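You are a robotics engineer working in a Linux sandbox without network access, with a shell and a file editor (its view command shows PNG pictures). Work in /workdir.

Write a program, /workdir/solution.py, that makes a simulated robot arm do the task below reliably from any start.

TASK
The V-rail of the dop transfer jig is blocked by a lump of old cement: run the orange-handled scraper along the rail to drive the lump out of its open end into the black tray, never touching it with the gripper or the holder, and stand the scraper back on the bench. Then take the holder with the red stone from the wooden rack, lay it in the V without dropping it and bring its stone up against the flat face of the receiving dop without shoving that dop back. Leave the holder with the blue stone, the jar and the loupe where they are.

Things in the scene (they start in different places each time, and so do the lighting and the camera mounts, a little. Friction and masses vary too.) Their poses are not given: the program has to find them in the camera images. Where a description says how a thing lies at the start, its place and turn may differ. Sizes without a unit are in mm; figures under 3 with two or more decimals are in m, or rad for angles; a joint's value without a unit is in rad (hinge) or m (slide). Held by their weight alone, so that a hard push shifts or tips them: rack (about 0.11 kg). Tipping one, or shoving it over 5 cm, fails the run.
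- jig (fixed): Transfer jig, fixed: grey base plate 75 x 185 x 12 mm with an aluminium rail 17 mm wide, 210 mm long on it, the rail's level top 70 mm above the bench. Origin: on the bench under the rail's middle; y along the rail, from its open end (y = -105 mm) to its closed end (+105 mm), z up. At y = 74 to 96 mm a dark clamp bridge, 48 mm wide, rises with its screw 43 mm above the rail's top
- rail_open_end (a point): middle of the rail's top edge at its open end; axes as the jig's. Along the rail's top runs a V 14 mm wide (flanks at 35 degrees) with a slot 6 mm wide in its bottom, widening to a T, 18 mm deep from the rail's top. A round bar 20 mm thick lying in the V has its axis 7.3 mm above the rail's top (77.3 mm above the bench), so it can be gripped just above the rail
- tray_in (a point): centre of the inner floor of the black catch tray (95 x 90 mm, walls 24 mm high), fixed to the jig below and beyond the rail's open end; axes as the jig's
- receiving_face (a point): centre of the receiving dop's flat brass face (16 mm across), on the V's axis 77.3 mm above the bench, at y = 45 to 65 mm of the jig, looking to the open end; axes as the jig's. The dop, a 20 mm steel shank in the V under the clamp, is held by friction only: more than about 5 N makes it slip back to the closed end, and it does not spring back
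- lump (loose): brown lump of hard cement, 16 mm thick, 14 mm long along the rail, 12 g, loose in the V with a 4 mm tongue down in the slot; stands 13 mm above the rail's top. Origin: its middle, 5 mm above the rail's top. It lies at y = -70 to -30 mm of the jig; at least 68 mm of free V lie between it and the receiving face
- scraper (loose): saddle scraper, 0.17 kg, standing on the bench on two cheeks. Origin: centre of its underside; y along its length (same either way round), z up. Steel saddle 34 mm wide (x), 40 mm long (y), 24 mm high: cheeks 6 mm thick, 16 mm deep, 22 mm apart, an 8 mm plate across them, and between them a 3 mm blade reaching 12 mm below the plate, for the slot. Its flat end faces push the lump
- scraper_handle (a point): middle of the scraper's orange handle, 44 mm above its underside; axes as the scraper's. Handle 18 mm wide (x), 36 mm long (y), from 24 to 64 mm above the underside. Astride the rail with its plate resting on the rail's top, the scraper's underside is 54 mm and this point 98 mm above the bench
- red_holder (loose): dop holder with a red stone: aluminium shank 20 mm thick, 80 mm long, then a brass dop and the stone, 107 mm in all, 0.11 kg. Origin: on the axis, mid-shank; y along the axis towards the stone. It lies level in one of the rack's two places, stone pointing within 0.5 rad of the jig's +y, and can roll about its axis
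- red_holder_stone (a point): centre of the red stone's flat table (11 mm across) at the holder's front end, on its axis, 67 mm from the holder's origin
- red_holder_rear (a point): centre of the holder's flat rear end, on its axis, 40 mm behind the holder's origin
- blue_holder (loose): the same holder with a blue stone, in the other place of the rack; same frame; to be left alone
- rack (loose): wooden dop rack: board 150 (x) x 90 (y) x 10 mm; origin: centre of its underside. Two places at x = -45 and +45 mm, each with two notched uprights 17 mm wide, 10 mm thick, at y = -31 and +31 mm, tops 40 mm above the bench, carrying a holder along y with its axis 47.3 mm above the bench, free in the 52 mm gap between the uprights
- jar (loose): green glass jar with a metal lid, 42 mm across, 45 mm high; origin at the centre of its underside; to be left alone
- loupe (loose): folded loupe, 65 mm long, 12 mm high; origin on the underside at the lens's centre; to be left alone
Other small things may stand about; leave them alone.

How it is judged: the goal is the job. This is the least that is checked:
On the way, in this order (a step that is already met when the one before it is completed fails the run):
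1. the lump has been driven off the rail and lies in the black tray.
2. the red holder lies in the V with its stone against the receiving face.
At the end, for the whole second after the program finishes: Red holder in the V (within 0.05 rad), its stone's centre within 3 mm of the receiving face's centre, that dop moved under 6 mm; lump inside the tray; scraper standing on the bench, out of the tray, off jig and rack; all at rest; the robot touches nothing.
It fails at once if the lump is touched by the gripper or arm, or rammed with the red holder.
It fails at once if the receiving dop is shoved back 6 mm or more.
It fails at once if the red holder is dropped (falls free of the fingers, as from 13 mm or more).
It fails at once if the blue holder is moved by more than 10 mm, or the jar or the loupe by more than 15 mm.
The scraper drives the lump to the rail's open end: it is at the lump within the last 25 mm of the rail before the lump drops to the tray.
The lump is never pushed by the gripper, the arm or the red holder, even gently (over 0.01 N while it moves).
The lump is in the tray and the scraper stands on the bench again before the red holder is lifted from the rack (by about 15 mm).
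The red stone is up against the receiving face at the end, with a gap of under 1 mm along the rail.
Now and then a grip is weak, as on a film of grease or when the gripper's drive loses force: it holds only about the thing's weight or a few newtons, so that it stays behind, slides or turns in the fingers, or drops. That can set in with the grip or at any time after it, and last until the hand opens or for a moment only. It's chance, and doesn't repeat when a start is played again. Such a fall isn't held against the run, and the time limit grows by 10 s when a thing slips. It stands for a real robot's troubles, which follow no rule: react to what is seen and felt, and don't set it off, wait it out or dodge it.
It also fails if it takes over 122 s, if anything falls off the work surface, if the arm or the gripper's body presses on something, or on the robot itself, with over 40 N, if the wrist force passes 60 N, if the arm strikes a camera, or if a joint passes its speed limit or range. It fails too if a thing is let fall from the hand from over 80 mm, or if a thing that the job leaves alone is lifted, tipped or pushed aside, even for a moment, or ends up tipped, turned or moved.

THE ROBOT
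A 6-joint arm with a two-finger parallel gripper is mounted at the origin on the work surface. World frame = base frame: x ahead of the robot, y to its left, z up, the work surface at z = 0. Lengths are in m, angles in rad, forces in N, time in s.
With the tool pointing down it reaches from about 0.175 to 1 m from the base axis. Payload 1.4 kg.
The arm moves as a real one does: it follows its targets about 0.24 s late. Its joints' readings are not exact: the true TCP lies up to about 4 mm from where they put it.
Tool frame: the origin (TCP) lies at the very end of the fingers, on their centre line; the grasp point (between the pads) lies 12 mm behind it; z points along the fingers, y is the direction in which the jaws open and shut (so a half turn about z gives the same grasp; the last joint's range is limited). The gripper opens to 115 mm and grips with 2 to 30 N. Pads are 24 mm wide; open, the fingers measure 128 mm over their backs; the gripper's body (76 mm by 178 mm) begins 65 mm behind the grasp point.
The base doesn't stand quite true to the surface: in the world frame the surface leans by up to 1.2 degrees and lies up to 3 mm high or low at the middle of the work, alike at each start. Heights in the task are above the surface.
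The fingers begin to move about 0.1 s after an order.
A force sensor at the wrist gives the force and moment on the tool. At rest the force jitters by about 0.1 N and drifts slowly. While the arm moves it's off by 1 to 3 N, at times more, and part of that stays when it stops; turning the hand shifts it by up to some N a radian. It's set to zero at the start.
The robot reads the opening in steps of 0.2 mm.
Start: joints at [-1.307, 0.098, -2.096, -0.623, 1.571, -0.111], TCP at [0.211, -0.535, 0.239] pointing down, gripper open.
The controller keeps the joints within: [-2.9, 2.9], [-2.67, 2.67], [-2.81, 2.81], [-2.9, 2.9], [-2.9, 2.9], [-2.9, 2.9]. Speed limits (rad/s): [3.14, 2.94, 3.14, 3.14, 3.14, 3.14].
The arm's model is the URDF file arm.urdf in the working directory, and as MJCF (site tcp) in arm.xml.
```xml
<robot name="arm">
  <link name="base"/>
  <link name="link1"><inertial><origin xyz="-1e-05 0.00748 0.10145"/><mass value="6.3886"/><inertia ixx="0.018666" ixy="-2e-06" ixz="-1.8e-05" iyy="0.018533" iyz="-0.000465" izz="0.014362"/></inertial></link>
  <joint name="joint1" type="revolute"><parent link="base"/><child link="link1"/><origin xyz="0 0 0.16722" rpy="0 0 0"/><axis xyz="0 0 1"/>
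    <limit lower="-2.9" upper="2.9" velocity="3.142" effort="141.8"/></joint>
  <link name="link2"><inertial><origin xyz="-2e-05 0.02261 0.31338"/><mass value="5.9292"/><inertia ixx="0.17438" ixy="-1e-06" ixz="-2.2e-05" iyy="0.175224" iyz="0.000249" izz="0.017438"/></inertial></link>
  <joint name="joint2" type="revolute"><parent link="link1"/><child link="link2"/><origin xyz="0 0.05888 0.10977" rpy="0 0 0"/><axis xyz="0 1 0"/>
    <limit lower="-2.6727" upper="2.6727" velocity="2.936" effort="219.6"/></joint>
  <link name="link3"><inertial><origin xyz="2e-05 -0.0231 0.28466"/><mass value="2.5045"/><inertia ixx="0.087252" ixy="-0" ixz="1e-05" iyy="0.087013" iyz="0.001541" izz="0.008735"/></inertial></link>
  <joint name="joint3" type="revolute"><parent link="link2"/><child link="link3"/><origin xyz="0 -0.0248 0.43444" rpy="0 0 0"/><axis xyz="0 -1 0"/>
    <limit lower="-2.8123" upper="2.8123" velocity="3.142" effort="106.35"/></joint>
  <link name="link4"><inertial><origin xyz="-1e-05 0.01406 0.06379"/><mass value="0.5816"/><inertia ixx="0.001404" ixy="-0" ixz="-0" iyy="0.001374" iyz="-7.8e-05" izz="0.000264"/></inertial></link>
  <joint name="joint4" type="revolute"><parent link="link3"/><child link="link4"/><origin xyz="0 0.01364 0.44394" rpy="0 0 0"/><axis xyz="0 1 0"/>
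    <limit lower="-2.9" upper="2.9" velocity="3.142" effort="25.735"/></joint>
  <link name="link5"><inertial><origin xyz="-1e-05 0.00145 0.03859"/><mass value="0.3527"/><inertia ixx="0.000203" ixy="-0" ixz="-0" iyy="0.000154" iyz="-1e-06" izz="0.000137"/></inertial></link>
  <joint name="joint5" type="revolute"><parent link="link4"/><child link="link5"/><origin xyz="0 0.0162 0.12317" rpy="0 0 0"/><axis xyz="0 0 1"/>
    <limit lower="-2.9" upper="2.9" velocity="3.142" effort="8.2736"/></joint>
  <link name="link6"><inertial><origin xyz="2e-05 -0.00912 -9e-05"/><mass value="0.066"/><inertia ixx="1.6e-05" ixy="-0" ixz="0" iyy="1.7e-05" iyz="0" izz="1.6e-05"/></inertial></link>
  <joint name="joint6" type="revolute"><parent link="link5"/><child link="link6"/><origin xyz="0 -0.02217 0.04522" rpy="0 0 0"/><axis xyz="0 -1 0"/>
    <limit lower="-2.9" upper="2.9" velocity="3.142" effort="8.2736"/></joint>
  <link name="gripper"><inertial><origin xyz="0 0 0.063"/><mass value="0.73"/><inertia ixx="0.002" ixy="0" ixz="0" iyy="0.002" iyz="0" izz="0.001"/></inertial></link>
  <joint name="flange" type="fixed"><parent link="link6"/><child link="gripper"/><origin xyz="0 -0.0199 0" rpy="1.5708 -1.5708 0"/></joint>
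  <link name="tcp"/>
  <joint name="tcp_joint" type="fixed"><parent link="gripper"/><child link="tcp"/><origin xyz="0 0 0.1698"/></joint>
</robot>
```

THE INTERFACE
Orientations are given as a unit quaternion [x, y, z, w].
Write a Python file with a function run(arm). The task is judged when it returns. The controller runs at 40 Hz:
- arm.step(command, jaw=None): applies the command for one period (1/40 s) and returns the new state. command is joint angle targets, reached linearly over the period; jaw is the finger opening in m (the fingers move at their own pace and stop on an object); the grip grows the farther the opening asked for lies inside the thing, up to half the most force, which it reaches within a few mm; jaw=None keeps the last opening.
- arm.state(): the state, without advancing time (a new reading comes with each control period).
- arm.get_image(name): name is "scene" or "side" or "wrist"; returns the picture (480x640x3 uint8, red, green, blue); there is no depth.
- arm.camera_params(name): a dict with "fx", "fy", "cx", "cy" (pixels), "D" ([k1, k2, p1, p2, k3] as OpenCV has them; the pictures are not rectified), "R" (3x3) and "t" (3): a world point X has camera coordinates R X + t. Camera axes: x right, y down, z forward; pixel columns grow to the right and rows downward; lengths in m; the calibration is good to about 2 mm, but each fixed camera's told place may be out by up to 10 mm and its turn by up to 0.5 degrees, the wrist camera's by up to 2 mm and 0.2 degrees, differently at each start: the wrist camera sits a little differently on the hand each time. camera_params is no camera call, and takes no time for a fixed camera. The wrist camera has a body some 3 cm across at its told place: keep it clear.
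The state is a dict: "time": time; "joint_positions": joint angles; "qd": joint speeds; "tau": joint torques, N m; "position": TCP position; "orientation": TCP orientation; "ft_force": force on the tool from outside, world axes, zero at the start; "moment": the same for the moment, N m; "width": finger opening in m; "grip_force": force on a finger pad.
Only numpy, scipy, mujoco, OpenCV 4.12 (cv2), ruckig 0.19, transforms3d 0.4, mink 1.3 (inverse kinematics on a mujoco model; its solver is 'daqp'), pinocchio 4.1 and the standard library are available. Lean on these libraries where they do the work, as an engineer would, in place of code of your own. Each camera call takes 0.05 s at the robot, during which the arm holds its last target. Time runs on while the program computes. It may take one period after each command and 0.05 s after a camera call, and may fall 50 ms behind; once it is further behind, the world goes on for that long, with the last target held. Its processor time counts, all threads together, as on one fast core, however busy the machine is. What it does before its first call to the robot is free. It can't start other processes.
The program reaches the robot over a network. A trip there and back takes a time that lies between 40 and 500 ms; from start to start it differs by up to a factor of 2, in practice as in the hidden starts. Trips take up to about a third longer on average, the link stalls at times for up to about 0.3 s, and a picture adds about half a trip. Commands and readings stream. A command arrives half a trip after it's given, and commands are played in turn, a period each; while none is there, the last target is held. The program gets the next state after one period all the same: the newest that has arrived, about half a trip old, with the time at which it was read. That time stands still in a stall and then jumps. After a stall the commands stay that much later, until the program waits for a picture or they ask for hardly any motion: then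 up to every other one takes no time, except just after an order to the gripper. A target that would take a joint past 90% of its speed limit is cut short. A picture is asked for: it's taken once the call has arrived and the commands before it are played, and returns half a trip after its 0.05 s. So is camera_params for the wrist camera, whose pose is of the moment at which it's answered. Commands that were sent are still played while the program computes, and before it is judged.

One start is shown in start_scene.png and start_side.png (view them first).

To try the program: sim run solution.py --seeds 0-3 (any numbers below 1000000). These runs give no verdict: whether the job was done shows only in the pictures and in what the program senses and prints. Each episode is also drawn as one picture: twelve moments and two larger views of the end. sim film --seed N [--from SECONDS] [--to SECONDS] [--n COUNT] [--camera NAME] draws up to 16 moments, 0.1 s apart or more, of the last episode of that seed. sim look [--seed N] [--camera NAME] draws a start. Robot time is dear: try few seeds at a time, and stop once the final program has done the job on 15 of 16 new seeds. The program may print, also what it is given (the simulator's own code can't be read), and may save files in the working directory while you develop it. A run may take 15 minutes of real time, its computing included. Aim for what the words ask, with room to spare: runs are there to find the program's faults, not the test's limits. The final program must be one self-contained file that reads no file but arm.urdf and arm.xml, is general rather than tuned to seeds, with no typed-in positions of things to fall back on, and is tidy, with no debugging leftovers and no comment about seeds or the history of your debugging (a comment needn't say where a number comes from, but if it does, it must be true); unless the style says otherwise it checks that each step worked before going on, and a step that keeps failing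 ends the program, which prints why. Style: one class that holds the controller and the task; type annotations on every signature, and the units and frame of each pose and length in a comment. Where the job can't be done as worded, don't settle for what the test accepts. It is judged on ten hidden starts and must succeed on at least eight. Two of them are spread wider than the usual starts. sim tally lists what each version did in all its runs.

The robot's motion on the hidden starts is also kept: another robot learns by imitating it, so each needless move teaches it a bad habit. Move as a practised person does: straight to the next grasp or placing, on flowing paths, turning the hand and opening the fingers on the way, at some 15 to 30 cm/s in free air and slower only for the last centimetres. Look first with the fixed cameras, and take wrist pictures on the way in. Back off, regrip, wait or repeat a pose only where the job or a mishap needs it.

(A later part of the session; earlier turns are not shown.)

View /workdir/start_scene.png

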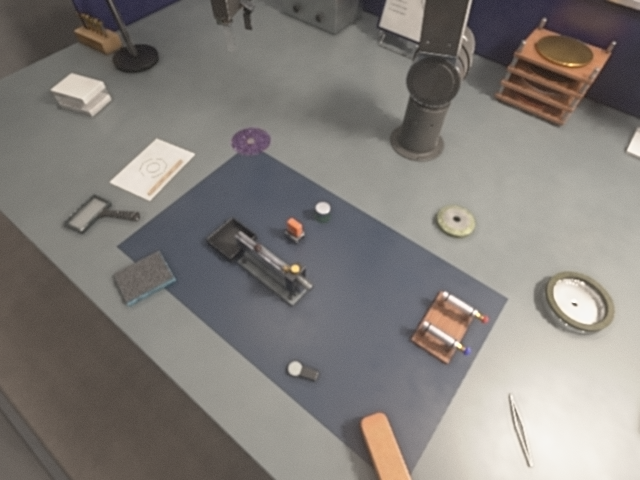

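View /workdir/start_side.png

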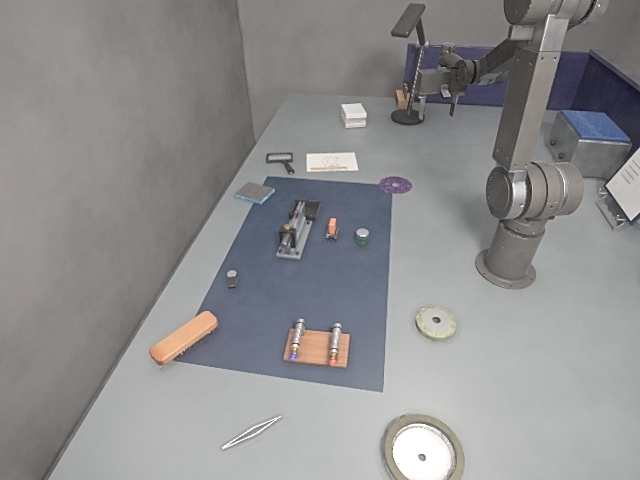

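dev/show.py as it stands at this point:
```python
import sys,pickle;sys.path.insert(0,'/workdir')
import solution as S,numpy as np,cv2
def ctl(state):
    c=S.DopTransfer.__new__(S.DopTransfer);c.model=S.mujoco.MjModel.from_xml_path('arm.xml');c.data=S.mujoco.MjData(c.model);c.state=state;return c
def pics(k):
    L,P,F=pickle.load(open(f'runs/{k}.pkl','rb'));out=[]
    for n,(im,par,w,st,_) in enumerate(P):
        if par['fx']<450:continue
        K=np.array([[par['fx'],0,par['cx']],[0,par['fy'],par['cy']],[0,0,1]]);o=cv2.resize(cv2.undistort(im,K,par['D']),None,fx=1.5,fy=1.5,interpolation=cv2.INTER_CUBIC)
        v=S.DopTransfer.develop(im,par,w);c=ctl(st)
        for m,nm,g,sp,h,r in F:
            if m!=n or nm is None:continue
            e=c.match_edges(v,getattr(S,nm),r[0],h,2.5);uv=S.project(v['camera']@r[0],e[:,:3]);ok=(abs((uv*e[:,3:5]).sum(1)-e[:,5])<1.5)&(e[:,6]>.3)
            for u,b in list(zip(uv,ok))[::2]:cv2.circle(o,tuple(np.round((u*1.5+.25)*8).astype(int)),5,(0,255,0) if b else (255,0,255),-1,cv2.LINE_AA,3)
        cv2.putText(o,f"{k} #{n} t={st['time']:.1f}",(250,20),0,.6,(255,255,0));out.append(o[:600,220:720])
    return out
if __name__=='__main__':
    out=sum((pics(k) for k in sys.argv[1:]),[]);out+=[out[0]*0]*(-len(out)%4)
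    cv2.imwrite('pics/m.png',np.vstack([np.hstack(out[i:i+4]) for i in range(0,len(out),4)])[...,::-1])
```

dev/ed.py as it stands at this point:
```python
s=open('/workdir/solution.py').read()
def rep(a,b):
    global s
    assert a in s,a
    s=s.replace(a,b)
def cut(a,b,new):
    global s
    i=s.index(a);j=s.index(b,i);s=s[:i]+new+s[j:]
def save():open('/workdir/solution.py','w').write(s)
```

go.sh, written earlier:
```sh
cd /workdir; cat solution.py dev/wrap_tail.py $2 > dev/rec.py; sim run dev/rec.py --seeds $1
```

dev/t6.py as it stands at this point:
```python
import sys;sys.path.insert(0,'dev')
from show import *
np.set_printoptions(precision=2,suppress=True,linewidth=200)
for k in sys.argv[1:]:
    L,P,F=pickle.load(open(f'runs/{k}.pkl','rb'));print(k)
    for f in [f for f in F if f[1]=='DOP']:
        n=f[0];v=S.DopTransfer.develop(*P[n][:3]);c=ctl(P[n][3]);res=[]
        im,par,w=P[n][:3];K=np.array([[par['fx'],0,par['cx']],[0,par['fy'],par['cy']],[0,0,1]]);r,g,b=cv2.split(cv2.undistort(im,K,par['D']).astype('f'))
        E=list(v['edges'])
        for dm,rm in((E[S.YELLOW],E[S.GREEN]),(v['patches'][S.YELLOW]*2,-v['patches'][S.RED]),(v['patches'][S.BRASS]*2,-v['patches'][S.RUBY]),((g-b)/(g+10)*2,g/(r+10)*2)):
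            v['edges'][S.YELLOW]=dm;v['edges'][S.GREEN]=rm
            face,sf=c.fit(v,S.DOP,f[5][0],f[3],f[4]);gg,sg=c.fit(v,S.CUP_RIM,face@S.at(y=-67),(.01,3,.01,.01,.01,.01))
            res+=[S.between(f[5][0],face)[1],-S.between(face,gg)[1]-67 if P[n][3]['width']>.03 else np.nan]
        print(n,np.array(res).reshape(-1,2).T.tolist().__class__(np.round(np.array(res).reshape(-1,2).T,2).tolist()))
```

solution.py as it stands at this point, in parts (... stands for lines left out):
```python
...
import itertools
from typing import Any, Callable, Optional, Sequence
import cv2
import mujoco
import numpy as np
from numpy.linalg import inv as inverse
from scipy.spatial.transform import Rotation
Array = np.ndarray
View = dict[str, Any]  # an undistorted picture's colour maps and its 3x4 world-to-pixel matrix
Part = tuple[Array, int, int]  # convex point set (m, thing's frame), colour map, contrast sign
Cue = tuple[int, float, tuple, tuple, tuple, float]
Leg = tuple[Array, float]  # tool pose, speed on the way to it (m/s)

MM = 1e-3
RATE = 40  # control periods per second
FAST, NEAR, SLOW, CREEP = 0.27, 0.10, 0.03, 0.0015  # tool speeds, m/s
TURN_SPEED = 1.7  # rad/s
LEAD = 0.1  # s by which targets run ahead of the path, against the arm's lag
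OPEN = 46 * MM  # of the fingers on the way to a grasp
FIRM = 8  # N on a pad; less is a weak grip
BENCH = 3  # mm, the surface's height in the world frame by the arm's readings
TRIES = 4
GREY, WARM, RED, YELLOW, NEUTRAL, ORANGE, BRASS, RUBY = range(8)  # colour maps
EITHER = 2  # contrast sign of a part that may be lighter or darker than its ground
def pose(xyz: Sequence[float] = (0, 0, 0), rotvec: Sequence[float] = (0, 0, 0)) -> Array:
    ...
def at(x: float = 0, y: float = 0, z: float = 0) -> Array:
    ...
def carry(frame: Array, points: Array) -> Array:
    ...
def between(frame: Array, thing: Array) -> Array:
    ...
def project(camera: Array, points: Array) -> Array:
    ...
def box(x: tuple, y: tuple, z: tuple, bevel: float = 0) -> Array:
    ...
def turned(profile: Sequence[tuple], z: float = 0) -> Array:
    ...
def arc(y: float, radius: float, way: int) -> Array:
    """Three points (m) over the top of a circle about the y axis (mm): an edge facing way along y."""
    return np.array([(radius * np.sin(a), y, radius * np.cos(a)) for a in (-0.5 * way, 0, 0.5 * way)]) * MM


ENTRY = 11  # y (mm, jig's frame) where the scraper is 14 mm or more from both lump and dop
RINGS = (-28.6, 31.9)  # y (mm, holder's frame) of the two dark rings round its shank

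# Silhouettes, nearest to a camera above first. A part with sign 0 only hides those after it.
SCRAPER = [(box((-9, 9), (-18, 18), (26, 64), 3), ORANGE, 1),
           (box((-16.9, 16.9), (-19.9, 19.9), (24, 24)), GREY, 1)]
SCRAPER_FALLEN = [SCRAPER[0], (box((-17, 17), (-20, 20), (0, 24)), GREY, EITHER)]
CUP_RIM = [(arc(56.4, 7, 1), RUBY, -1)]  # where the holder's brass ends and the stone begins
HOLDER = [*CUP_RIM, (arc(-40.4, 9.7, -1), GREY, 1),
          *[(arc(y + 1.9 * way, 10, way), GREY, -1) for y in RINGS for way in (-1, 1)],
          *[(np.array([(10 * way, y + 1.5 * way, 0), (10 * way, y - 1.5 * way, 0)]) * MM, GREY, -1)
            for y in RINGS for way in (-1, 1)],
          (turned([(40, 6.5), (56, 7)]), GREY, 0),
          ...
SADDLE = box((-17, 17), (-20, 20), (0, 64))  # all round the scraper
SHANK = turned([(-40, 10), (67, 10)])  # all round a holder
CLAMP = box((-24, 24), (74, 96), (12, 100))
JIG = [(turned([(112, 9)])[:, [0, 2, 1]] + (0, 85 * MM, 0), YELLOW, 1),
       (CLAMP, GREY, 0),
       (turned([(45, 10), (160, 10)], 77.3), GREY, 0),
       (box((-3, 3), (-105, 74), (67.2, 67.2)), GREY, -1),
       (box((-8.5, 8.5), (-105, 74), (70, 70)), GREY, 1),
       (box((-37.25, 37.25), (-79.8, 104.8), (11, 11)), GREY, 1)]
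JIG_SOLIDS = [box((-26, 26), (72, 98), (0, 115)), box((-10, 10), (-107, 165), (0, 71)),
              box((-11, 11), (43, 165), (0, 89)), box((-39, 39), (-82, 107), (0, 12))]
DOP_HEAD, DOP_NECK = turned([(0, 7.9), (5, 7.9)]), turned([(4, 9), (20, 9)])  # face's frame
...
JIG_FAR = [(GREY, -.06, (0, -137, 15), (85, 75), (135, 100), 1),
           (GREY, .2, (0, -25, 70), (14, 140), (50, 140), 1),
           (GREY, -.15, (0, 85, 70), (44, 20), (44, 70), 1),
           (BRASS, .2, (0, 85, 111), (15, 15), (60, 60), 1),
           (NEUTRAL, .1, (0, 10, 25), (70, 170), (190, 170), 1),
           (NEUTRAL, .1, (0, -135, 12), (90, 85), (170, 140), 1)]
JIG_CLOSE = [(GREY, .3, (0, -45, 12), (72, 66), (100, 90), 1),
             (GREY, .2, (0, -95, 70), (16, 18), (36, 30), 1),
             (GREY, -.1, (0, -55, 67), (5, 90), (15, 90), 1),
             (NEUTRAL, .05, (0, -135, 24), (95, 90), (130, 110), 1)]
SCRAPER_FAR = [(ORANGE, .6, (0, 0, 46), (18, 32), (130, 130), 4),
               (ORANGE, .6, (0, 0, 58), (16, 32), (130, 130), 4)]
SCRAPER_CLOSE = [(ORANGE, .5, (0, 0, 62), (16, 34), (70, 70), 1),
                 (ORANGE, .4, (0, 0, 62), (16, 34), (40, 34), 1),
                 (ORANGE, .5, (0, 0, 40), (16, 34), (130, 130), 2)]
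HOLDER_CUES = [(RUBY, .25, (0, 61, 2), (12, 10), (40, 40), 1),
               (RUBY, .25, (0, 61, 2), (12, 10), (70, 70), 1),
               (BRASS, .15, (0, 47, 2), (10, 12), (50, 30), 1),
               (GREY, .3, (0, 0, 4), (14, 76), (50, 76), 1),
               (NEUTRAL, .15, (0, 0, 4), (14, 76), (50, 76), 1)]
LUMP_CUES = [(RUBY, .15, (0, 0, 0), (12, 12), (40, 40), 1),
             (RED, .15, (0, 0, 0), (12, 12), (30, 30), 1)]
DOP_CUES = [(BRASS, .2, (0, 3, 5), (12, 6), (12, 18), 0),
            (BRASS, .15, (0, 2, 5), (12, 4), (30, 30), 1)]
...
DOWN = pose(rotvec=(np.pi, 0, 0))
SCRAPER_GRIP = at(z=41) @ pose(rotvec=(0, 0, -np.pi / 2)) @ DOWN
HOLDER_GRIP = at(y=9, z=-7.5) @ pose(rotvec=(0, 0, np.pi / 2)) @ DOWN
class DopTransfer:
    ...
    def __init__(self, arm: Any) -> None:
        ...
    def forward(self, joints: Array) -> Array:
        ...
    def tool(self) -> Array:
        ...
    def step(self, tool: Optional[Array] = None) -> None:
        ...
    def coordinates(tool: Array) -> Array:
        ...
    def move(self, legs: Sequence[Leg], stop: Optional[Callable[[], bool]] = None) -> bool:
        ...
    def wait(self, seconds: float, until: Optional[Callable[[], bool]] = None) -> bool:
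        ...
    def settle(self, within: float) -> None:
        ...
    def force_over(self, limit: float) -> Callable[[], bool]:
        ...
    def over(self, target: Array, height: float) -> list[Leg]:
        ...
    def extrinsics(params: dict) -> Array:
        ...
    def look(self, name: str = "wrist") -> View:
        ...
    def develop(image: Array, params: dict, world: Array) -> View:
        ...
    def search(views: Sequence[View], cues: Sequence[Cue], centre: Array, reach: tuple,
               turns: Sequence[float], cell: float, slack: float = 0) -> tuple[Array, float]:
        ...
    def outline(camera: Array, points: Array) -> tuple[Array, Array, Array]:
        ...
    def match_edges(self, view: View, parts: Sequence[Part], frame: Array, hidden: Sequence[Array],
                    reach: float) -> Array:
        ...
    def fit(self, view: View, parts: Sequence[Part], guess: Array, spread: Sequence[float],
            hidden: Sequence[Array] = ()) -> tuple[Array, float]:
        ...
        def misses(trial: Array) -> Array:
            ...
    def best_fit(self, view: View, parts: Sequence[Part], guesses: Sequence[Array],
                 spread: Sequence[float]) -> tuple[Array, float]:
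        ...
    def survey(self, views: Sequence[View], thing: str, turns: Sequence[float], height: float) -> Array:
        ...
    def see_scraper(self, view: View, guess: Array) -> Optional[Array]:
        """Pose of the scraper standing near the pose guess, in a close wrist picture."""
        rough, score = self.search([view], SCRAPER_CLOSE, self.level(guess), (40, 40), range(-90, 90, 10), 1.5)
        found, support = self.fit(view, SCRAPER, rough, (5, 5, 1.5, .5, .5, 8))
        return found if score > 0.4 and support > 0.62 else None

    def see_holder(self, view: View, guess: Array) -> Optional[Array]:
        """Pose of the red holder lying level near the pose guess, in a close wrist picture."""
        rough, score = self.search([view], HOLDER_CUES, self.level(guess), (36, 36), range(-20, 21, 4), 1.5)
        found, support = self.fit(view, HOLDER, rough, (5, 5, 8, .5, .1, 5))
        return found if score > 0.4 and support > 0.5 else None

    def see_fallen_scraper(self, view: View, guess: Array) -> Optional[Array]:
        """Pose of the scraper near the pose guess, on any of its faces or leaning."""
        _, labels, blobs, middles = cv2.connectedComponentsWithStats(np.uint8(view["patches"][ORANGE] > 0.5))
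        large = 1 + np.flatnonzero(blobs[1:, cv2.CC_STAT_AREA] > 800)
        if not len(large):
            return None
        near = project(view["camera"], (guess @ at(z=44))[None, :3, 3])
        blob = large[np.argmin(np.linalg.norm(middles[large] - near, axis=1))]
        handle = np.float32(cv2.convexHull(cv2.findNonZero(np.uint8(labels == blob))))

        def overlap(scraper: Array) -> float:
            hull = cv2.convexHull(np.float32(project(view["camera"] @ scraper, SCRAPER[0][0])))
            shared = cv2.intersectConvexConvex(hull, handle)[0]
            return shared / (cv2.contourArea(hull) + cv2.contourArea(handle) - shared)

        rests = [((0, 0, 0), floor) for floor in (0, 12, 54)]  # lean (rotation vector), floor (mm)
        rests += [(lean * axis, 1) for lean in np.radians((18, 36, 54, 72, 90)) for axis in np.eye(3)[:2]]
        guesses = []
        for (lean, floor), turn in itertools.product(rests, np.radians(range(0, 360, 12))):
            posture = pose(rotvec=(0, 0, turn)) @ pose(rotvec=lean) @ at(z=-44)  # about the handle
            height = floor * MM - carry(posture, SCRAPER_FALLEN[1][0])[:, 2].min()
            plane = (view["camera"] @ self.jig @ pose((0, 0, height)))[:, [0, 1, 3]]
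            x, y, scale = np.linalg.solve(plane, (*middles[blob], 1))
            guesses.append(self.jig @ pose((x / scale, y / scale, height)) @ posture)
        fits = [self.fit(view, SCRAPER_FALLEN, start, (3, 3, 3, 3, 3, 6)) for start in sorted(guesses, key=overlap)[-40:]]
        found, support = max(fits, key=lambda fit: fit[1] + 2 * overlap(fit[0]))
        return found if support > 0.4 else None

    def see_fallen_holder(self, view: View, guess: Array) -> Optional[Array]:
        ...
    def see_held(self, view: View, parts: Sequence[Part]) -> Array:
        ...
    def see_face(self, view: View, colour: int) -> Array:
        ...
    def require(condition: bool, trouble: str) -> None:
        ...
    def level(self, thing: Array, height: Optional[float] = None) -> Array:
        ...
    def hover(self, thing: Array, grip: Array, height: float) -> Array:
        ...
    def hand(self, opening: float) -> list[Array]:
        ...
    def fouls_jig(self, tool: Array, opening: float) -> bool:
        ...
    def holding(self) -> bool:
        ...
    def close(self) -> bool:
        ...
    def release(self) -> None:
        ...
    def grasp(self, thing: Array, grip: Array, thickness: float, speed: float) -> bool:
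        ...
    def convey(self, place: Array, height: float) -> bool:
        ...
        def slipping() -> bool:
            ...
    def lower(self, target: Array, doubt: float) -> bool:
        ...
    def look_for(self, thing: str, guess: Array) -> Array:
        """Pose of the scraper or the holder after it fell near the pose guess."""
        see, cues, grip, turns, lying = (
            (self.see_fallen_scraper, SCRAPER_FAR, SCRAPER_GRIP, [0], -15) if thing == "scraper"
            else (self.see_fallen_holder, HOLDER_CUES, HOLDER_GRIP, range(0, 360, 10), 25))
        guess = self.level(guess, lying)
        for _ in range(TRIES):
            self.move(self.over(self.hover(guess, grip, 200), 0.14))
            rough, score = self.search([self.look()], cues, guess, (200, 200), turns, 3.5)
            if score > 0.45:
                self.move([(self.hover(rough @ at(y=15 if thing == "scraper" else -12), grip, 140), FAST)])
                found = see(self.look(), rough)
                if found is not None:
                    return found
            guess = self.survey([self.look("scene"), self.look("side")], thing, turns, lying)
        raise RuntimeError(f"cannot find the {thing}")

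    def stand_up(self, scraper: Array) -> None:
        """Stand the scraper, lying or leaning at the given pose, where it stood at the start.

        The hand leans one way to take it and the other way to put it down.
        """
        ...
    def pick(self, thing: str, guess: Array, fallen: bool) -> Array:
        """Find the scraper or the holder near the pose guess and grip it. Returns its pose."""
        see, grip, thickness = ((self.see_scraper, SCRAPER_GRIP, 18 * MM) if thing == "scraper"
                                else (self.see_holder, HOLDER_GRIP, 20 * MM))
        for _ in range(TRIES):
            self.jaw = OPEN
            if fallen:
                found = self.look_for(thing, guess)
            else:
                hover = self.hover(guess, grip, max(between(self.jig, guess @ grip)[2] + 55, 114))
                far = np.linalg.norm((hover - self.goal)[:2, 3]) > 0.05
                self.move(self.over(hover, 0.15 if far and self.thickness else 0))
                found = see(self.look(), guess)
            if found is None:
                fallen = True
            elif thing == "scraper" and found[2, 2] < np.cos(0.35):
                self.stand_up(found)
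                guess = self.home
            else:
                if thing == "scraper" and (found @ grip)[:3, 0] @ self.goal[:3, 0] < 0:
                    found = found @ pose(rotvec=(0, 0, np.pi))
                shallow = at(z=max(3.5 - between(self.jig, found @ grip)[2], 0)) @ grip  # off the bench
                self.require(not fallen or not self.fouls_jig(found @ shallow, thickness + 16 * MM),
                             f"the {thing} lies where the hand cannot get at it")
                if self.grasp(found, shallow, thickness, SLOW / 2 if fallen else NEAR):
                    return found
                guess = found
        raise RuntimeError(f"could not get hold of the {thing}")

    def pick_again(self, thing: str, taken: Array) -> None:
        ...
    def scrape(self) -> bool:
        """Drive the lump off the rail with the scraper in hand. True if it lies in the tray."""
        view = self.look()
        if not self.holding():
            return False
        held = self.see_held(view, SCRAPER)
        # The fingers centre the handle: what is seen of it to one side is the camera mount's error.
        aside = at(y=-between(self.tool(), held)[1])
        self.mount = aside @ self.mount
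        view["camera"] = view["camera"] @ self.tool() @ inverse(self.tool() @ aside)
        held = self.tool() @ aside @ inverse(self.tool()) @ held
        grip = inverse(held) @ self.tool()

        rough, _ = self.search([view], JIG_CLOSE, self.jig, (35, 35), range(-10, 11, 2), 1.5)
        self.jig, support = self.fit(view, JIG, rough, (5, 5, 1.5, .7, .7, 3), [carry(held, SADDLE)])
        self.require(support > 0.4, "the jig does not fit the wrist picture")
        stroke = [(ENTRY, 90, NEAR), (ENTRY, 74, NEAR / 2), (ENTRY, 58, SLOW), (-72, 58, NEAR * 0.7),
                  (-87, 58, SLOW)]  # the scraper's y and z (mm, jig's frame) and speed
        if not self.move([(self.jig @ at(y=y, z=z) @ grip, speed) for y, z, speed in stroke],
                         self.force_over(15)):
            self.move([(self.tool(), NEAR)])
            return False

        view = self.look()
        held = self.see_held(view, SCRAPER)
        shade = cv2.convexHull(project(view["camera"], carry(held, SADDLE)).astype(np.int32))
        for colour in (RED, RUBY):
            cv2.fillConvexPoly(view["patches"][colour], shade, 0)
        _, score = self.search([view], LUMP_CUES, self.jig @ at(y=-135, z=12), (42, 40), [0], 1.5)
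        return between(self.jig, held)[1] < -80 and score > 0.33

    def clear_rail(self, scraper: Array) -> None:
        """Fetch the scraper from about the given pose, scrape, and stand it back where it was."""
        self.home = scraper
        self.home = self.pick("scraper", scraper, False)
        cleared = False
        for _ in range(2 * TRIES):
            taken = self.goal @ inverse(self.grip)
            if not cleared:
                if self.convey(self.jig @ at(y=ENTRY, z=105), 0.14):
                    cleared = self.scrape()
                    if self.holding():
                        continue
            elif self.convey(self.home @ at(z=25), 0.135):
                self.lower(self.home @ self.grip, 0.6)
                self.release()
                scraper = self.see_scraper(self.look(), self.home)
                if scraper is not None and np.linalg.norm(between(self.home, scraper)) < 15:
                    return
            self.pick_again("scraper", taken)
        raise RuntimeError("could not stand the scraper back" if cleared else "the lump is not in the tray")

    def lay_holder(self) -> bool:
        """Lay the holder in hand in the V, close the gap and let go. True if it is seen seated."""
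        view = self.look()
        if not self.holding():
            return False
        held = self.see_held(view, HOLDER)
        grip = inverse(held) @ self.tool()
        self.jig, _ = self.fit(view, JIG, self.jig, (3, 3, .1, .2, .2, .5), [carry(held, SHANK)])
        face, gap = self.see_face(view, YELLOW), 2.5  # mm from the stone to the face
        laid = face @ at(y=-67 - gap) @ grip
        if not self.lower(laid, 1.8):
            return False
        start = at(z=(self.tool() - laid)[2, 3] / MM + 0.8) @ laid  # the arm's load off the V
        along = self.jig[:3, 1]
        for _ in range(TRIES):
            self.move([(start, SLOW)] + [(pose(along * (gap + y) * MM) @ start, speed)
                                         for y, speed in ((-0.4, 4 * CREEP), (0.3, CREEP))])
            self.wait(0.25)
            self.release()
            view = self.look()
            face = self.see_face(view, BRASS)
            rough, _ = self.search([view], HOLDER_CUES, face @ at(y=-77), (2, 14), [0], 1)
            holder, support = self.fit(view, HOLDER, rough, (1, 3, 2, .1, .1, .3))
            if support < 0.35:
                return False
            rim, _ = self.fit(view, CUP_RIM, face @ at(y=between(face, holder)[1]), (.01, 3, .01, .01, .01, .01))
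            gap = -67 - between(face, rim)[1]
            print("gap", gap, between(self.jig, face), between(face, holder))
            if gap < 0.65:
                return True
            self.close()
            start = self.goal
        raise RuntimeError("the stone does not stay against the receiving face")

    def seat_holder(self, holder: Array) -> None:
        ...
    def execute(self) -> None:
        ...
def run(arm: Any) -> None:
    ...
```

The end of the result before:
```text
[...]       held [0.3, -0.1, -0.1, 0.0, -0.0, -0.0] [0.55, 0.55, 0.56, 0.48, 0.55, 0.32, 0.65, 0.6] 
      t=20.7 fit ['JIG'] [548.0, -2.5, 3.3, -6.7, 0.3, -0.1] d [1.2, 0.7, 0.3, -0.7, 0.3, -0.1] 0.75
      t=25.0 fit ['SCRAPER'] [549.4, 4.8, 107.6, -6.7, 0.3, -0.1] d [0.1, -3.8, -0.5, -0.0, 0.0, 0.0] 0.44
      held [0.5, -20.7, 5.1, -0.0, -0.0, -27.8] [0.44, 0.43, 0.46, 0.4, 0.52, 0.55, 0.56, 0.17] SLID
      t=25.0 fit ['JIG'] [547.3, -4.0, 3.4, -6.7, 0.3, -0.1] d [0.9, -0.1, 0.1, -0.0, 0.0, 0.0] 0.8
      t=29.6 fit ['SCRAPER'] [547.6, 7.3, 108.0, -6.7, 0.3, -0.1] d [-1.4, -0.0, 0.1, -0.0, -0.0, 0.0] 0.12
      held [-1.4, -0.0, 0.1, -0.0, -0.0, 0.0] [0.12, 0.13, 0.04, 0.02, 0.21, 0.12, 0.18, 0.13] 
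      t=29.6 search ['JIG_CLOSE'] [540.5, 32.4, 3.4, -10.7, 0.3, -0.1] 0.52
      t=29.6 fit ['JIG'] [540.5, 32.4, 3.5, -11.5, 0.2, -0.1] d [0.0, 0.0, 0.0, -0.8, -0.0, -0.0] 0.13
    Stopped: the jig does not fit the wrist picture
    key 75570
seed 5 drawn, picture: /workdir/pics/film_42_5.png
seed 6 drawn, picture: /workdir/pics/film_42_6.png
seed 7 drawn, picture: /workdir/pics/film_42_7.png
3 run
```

```bash
cd /workdir; python dev/show.py 75570 47407
```

View /workdir/pics/m.png

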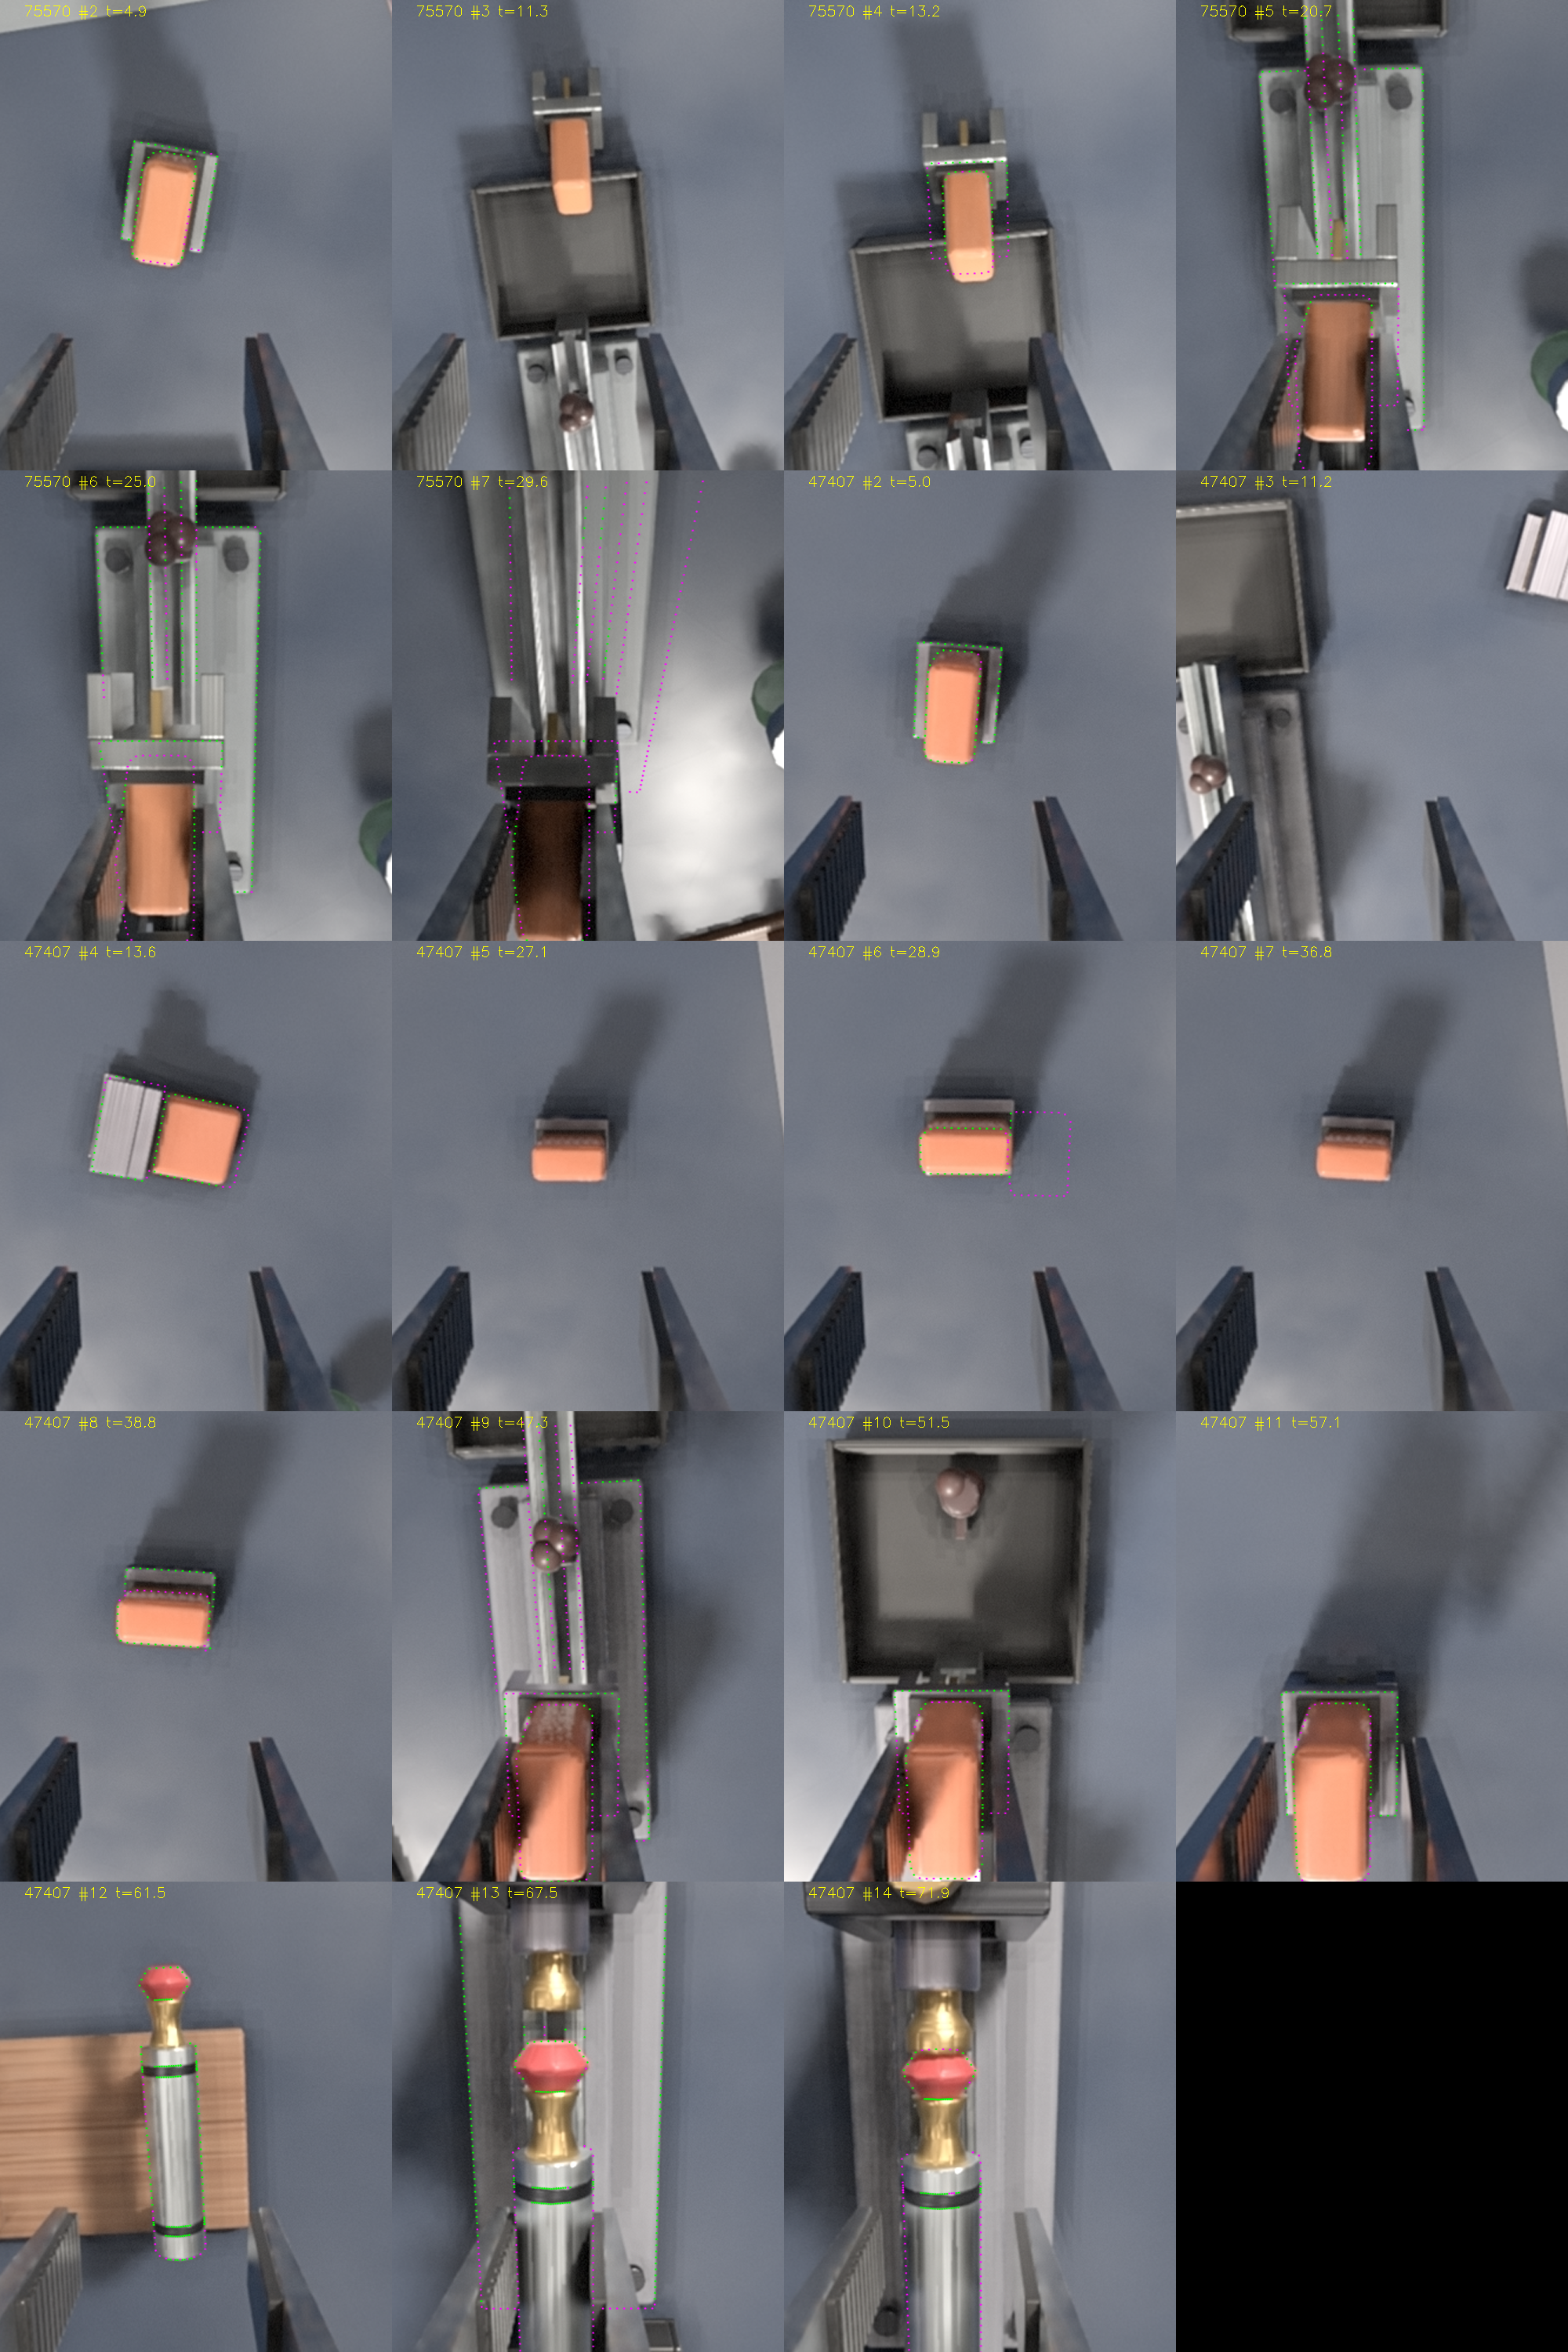

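```bash
cd /workdir; python - <<'E'
import pickle
C=[]
for k,items in(('47407',((2,0),(4,90),(6,0),(8,0))),('49039',((2,0),(4,90),(6,0))),('75570',((2,0),(4,55))),('84242',((2,0),)),('94649',((2,0),)),('69693',((2,0),)),('12769',((2,0),)),('28592',((2,0),))):
    L,P,F=pickle.load(open(f'runs/{k}.pkl','rb'));C+=[(k,n,l,P[n]) for n,l in items]
pickle.dump(C,open('data/fallen.pkl','wb'))
E
cat > dev/t9.py <<'E'
import sys,time;sys.path.insert(0,'dev')
from show import *
import inspect,textwrap
C=pickle.load(open('data/fallen.pkl','rb'));box=S.box
H=S.SCRAPER[0][0];E=S.EITHER
whole=(box((-17,17),(-20,20),(0,24)),S.GREY,E)
split=[(box((-17,17),(-20,20),(16,24)),S.GREY,E),(box((-17,-11),(-20,20),(0,17)),S.GREY,E),(box((11,17),(-20,20),(0,17)),S.GREY,E)]
src=textwrap.dedent(inspect.getsource(S.DopTransfer.see_fallen_scraper))
V=[S.DopTransfer.develop(*c[3][:3]) for c in C]
for name,parts in(('O whole',[(H,S.ORANGE,1),whole]),('W whole',[(H,S.WARM,1),whole]),('O split',[(H,S.ORANGE,1)]+split),('W split',[(H,S.WARM,1)]+split)):
  for th in(.5,.25):
    g=dict(vars(S),SCRAPER_FALLEN=parts);exec(src.replace('> 0.5))',f'> {th}))').replace('SCRAPER_FALLEN[1][0]','box((-17,17),(-20,20),(0,24))').replace('return found if support > 0.4 else None','return sorted([(f[1]+2*overlap(f[0]),np.degrees(np.arccos(f[0][2,2])),f[1]) for f in fits])[::-1]'),g);o=[]
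    for (k,n,l,p),v in zip(C,V):
        c=ctl(p[3]);c.jig=S.at(550,0,3);r=g['see_fallen_scraper'](c,v,c.tool()@S.inverse(S.SCRAPER_GRIP)@S.at(z=-70))
        good=[x[0] for x in r if abs(x[1]-l)<15]+[0];bad=[x[0] for x in r if abs(x[1]-l)>=15]+[0];o.append(f'{good[0]-bad[0]:5.2f}')
    print(name,th,*o)
E
python dev/t9.py
```

```text
O whole 0.5  0.26  0.20  0.16  0.03  0.27  0.31  0.45  0.27 -0.01  0.17  0.14  0.36  0.12  0.16
O whole 0.25  0.40  0.19  0.42  0.18  0.23  0.26  0.41  0.25  0.18  0.49  0.25  0.36  0.20  0.24
W whole 0.5  0.31  0.23  0.28  0.24  0.19  0.19  0.29  0.48  0.16  0.10  0.14  0.40  0.22  0.39
W whole 0.25  0.37  0.30  0.33  0.38  0.32  0.20  0.26  0.42  0.31  0.42  0.20  0.41  0.15  0.36
O split 0.5  0.25  0.34  0.32  0.07  0.24  0.53  0.44  0.31 -0.03  0.25  0.10  0.41  0.19  0.14
O split 0.25  0.42  0.36  0.24  0.22  0.26  0.54  0.46  0.28  0.16  0.39  0.25  0.30  0.07  0.18
W split 0.5  0.36  0.17  0.40  0.24  0.22  0.32  0.56  0.48  0.16  0.07  0.16  0.43  0.23  0.43
W split 0.25  0.47  0.31  0.45  0.42  0.31  0.19  0.55  0.57  0.36  0.37  0.25  0.44  0.24  0.43
```

```bash
cd /workdir; python - <<'E'
import sys;sys.path.insert(0,'dev')
from ed import *
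rep("(26, 64), 3), ORANGE","(26, 64), 3), WARM")
cut("SCRAPER_FALLEN = ","CUP_RIM =","""SCRAPER_FALLEN = [SCRAPER[0], (box((-17, 17), (-20, 20), (16, 24)), GREY, EITHER),
                  *[(box(x, (-20, 20), (0, 17)), GREY, EITHER) for x in ((-17, -11), (11, 17))]]
""")
rep("[ORANGE] > 0.5))","[ORANGE] > 0.25))");rep("carry(posture, SCRAPER_FALLEN[1][0])","carry(posture, box((-17, 17), (-20, 20), (0, 24)))")
rep("                guess = self.home\n","                guess, fallen = self.home, False\n")
rep("TURN_SPEED = 1.7","TURN_SPEED = 1.6");rep("(0.3, CREEP))","(0.15, CREEP))")
cut("        for _ in range(2 * TRIES):","        raise RuntimeError(\"could not stand",'''        for _ in range(TRIES):
            taken, held = self.goal @ inverse(self.grip), True
            if not cleared:
                held = self.convey(self.jig @ at(y=ENTRY, z=105), 0.14)
                cleared = held and self.scrape()
                if held:
                    taken = self.goal @ inverse(self.grip)
            if held and self.holding() and self.convey(self.home @ at(z=25), 0.135):
                self.lower(self.home @ self.grip, 0.6)
                self.release()
                taken = self.home
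                scraper = self.see_scraper(self.look(), self.home) if cleared else None
                if scraper is not None and np.linalg.norm(between(self.home, scraper)) < 15:
                    return
            self.pick_again("scraper", taken)
''')
rep('''        held = self.see_held(view, SCRAPER)
        # The fingers''','''        held = self.see_held(view, SCRAPER)
        if held[2, 2] < np.cos(0.3):
            return False
        # The fingers''')
rep("found if score > 0.4 and support > 0.62","found if score > 0.4 and support > 0.6")
save()
E
cat > dev/drop2.py <<'E'
# test only: let the holder go once on the way to the jig
_step=Rec.step
def _s(self,tool=None):
    if abs(self.thickness-.020)<1e-6 and self.state['grip_force']>8 and not hasattr(self,'dropped'):
        self.p0=getattr(self,'p0',self.goal[:3,3].copy())
        want=25+abs(int(self.mount[0,3]*1e7))%170
        if np.linalg.norm((self.goal[:3,3]-self.p0))>want*1e-3:
            self.dropped=8;self.j0=self.jaw;print('INJECT',want,self.state['time'])
    if getattr(self,'dropped',0)>0:
        self.dropped-=1;self.jaw=.022 if self.dropped else self.j0
    _step(self,tool)
Rec.step=_s
E
bash dev/go.sh 8-10 dev/drop2.py
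```

```text
seed 8: stopped at 31.73 s: the force at the wrist passed 60 N (31.73 s, 0.75 s of it while the program computed)
  peaks (forces smoothed over 0.04 s; joint_speed as a share of its limit): {'wrist_N': 60.01, 'joint_speed': 0.34}
  printed:
      t=1.0 search ['SCRAPER_FAR'] [407.6, -247.9, 3.0, 6.0, 0.0, 0.0] 0.59
      t=4.6 fit ['SCRAPER'] [407.9, -244.5, 3.0, -10.8, 0.0, -0.0] d [-0.5, 0.3, -0.0, 3.2, 0.0, -0.0] 0.95
      t=10.4 fit ['SCRAPER'] [665.3, 176.1, 107.8, 6.0, 0.0, 0.0] d [0.7, -0.2, -0.2, 0.0, 0.0, 0.0] 0.66
      held [1.3, 1.3, -5.0, 0.0, 0.0, 0.2] [0.66, 0.68, 0.82, 0.4, 0.54, 0.46, 0.31, 0.48] SLID
      t=10.4 fit ['JIG'] [663.7, 180.9, 3.0, 7.3, 0.3, 0.0] d [1.6, 2.2, -0.0, -0.7, 0.3, 0.0] 0.71
      t=14.5 fit ['SCRAPER'] [675.1, 94.7, 61.3, 7.3, 0.3, 0.0] d [-1.3, -0.1, 0.3, -0.0, -0.0, 0.0] 0.95
      held [-1.3, -0.1, 0.3, -0.0, -0.0, 0.0] [0.95, 1.0, 0.76, 0.33, 0.81, 0.29, 0.38, 0.54] 
      t=14.5 search ['LUMP_CUES'] [687.4, 8.5, 14.9, 7.3, 0.3, 0.0] 0.72
      t=21.9 lower False above predicted -4.32
      t=21.9 release F [-0.5  0.4 -0.6]
      t=22.6 fit ['SCRAPER'] [406.3, -245.5, 3.0, -11.5, 0.3, -0.1] d [0.1, 0.2, 0.1, -0.7, -0.0, -0.0] 0.88
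      t=26.7 fit ['HOLDER'] [440.6, 282.9, 51.0, -6.6, 0.3, 0.0] d [1.5, -1.6, 0.7, 1.4, -0.0, 0.1] 0.79
    INJECT 42 29.125
      t=31.6 SLIP in convey 0.012078 24.30916185490787
      t=31.6 release F [-10.4  -4.5  55.5]
seed 9: ran (53.16 s, 1.03 s of it while the program computed)
  peaks (forces smoothed over 0.04 s; joint_speed as a share of its limit): {'wrist_N': 49.9, 'joint_speed': 0.39}
  printed:
      t=1.4 search ['JIG_FAR'] [615.8, 19.6, 3.0, 4.0, 0.0, 0.0] 0.59
      t=4.8 fit ['SCRAPER'] [391.7, -286.8, 3.0, -34.6, 0.0, -0.0] d [0.1, -0.4, -0.0, 1.4, 0.0, -0.0] 0.86
      t=8.0 SLIP in convey 0.017934 5.4054611921310425
      t=8.0 release F [-0.5 -0.2 -0.8]
      t=10.2 fit ['SCRAPER'] [392.3, -286.8, 3.1, -34.5, -0.1, -0.0] d [0.5, 0.4, 0.1, 0.1, -0.1, -0.0] 0.97
      t=16.1 fit ['SCRAPER'] [614.6, 31.1, 108.0, 4.0, 0.0, 0.0] d [-0.4, 0.5, -0.0, -0.0, 0.0, 0.0] 0.62
      held [-0.4, 0.5, -0.0, -0.0, 0.0, 0.0] [0.62, 0.65, 0.64, 0.29, 0.52, 0.36, 0.3, 0.46] 
      t=16.1 fit ['JIG'] [615.2, 19.9, 4.0, 7.2, 0.1, -0.1] d [-2.0, 1.9, 1.0, 1.2, 0.1, -0.1] 0.84
      t=20.4 fit ['SCRAPER'] [626.2, -67.3, 62.2, 7.2, 0.1, -0.1] d [-0.1, -0.5, 0.0, -0.0, -0.0, -0.0] 0.91
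      held [-0.1, -0.5, 0.0, -0.0, -0.0, -0.0] [0.91, 0.91, 0.67, 0.67, 0.77, 0.48, 0.69, 0.51] 
      t=20.4 search ['LUMP_CUES'] [638.3, -151.0, 16.2, 7.2, 0.1, -0.1] 0.62
      t=24.5 lower True above predicted 0.68
      t=24.5 release F [-0.6 -0.1  1.9]
      t=25.8 fit ['SCRAPER'] [392.9, -287.6, 3.0, -34.6, 0.0, -0.1] d [-0.1, 0.0, -0.0, -0.0, 0.0, 0.0] 0.92
      t=30.4 fit ['HOLDER'] [450.3, 266.8, 53.1, -14.9, 0.1, -0.1] d [-0.9, -0.7, 2.8, -0.9, 0.0, 0.0] 0.78
    INJECT 83 33.0583
      t=36.2 SLIP in convey 0.012078 17.044935934245586
      t=36.2 release F [-7.3 -2.3 36.1]
      t=39.0 fit ['HOLDER'] [454.5, 266.3, 53.0, -16.5, 0.1, -0.1] d [-0.3, -0.9, -0.1, -1.5, -0.0, -0.0] 0.8
      t=44.7 fit ['HOLDER'] [618.9, -6.3, 102.3, 7.2, 0.1, -0.1] d [0.2, -0.6, -0.6, -0.0, 0.0, -0.0] 0.75
      held [0.2, -0.6, -0.6, -0.0, 0.0, -0.0] [0.75, 0.75, 0.75, 0.28, 0.17, 0.28, 0.04, 0.27] 
      t=44.7 fit ['JIG'] [615.6, 20.0, 5.9, 7.2, 0.1, -0.1] d [0.3, -0.0, -0.0, 0.0, -0.0, -0.0] 0.97
      t=44.7 fit [] [608.2, 79.7, 83.1, 7.2, 0.1, -0.1] d [0.0, -0.9, -0.0, -0.0, -0.0, -0.0] 0.42
      t=47.9 lower True above predicted -0.64
      t=49.5 release F [-0.6 -1.1 -1.5]
      t=50.4 fit [] [608.2, 79.3, 83.1, 7.2, 0.1, -0.1] d [-0.0, -1.3, 0.0, 0.0, 0.0, 0.0] 0.53
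      t=50.4 search ['HOLDER_CUES'] [616.6, 12.9, 83.2, 7.2, 0.1, -0.1] 0.49
      t=50.4 fit ['HOLDER'] [616.3, 13.0, 82.3, 7.2, 0.1, -0.1] d [-0.2, 0.2, -0.9, 0.0, 0.0, -0.0] 0.64
      t=50.4 fit ['CUP_RIM'] [616.5, 13.1, 83.2, 7.2, 0.1, -0.1] d [-0.0, 0.1, 0.0, 0.0, 0.0, 0.0] 0.89
    gap -0.27959698239639863 [-2.87005843e-03  5.96949640e+01  7.73001294e+01] [ -0.23739103 -66.80837974  -0.88829438]
    key 82000
seed 10: ran (47.03 s, 0.72 s of it while the program computed)
  peaks (forces smoothed over 0.04 s; joint_speed as a share of its limit): {'wrist_N': 44.71, 'joint_speed': 0.32}
  printed:
      t=1.2 search ['JIG_FAR'] [682.2, 69.0, 3.0, -12.0, 0.0, 0.0] 0.55
      t=1.2 search ['JIG_FAR'] [682.8, 72.0, 3.0, -10.0, 0.0, 0.0] 0.55
      t=4.4 fit ['SCRAPER'] [424.8, -247.6, 2.7, -8.0, -0.2, -0.0] d [0.9, 0.5, -0.3, 2.0, -0.2, -0.0] 0.95
      t=10.3 fit ['SCRAPER'] [686.0, 82.7, 108.0, -10.0, 0.0, 0.0] d [1.4, 0.2, 0.0, -0.0, 0.0, 0.0] 0.41
      held [1.9, 2.1, -6.6, 0.0, 0.0, 0.6] [0.41, 0.52, 0.63, 0.29, 0.42, 0.3, 0.3, 0.46] SLID
      t=10.3 fit ['JIG'] [685.9, 66.9, 2.0, -8.7, 0.2, 0.1] d [0.8, 1.4, -1.0, -0.7, 0.2, 0.1] 0.78
      t=14.4 fit ['SCRAPER'] [673.0, -19.4, 60.0, -8.7, 0.2, 0.1] d [-1.9, -0.2, 0.1, 0.0, -0.0, -0.0] 0.76
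      held [-1.9, -0.2, 0.1, 0.0, -0.0, -0.0] [0.76, 0.76, 0.63, 0.22, 0.42, 0.36, 0.32, 0.28] 
      t=14.4 search ['LUMP_CUES'] [659.7, -105.1, 13.7, -8.7, 0.2, 0.1] 0.66
      t=21.4 lower False above predicted -4.31
      t=21.4 release F [-0.1 -0.2 -1.6]
      t=22.3 fit ['SCRAPER'] [422.0, -248.6, 2.6, -7.8, 0.2, 0.1] d [0.4, 1.6, -0.2, 0.2, 0.0, 0.0] 0.75
      t=26.8 fit ['HOLDER'] [498.9, 312.2, 51.9, -7.3, 0.2, 0.1] d [-0.8, -1.4, 1.7, -1.3, -0.0, -0.0] 0.91
    INJECT 49 29.25
      t=31.8 SLIP in convey 0.012078 17.318944931030273
      t=31.8 release F [-6.8 -3.7 40.7]
      t=33.9 fit ['HOLDER'] [504.4, 314.5, 49.8, -6.8, 0.2, 0.2] d [0.6, -1.5, -2.2, 0.5, -0.0, 0.1] 0.91
      t=39.3 fit ['HOLDER'] [682.7, 40.8, 101.7, -8.7, 0.2, 0.1] d [0.3, -0.1, 0.9, 0.0, 0.0, 0.0] 0.8
      held [0.3, -0.1, 0.9, 0.0, 0.0, 0.0] [0.8, 0.82, 0.76, 0.33, 0.37, 0.37, 0.04, 0.29] 
      t=39.3 fit ['JIG'] [685.8, 66.9, 3.5, -8.6, 0.2, 0.1] d [-0.1, -0.0, -0.0, 0.1, 0.0, -0.0] 0.72
      t=39.3 fit [] [694.3, 117.7, 80.8, -8.6, 0.2, 0.1] d [-0.0, -1.4, -0.0, -0.0, -0.0, 0.0] 0.61
      t=42.0 lower True above predicted -0.19
      t=43.6 release F [ 0.2 -0.7 -0.9]
      t=44.4 fit [] [694.7, 117.5, 80.8, -8.6, 0.2, 0.1] d [-0.1, -2.1, 0.0, 0.0, -0.0, 0.0] 0.56
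      t=44.4 fit ['HOLDER'] [684.0, 51.5, 80.4, -8.6, 0.2, 0.1] d [-0.7, 0.2, -0.3, 0.0, 0.0, -0.0] 0.67
      t=44.4 fit ['CUP_RIM'] [684.7, 51.4, 80.8, -8.6, 0.2, 0.1] d [0.0, 0.0, -0.0, -0.0, -0.0, -0.0] 0.97
    gap -0.21014776144650682 [ 0.93279218 51.42881068 77.3002857 ] [ -0.72611368 -66.83756979  -0.34281038]
    key 68512
seed 8 drawn, picture: /workdir/pics/film_45_8.png
seed 9 drawn, picture: /workdir/pics/film_45_9.png
seed 10 drawn, picture: /workdir/pics/film_45_10.png
3 run
```

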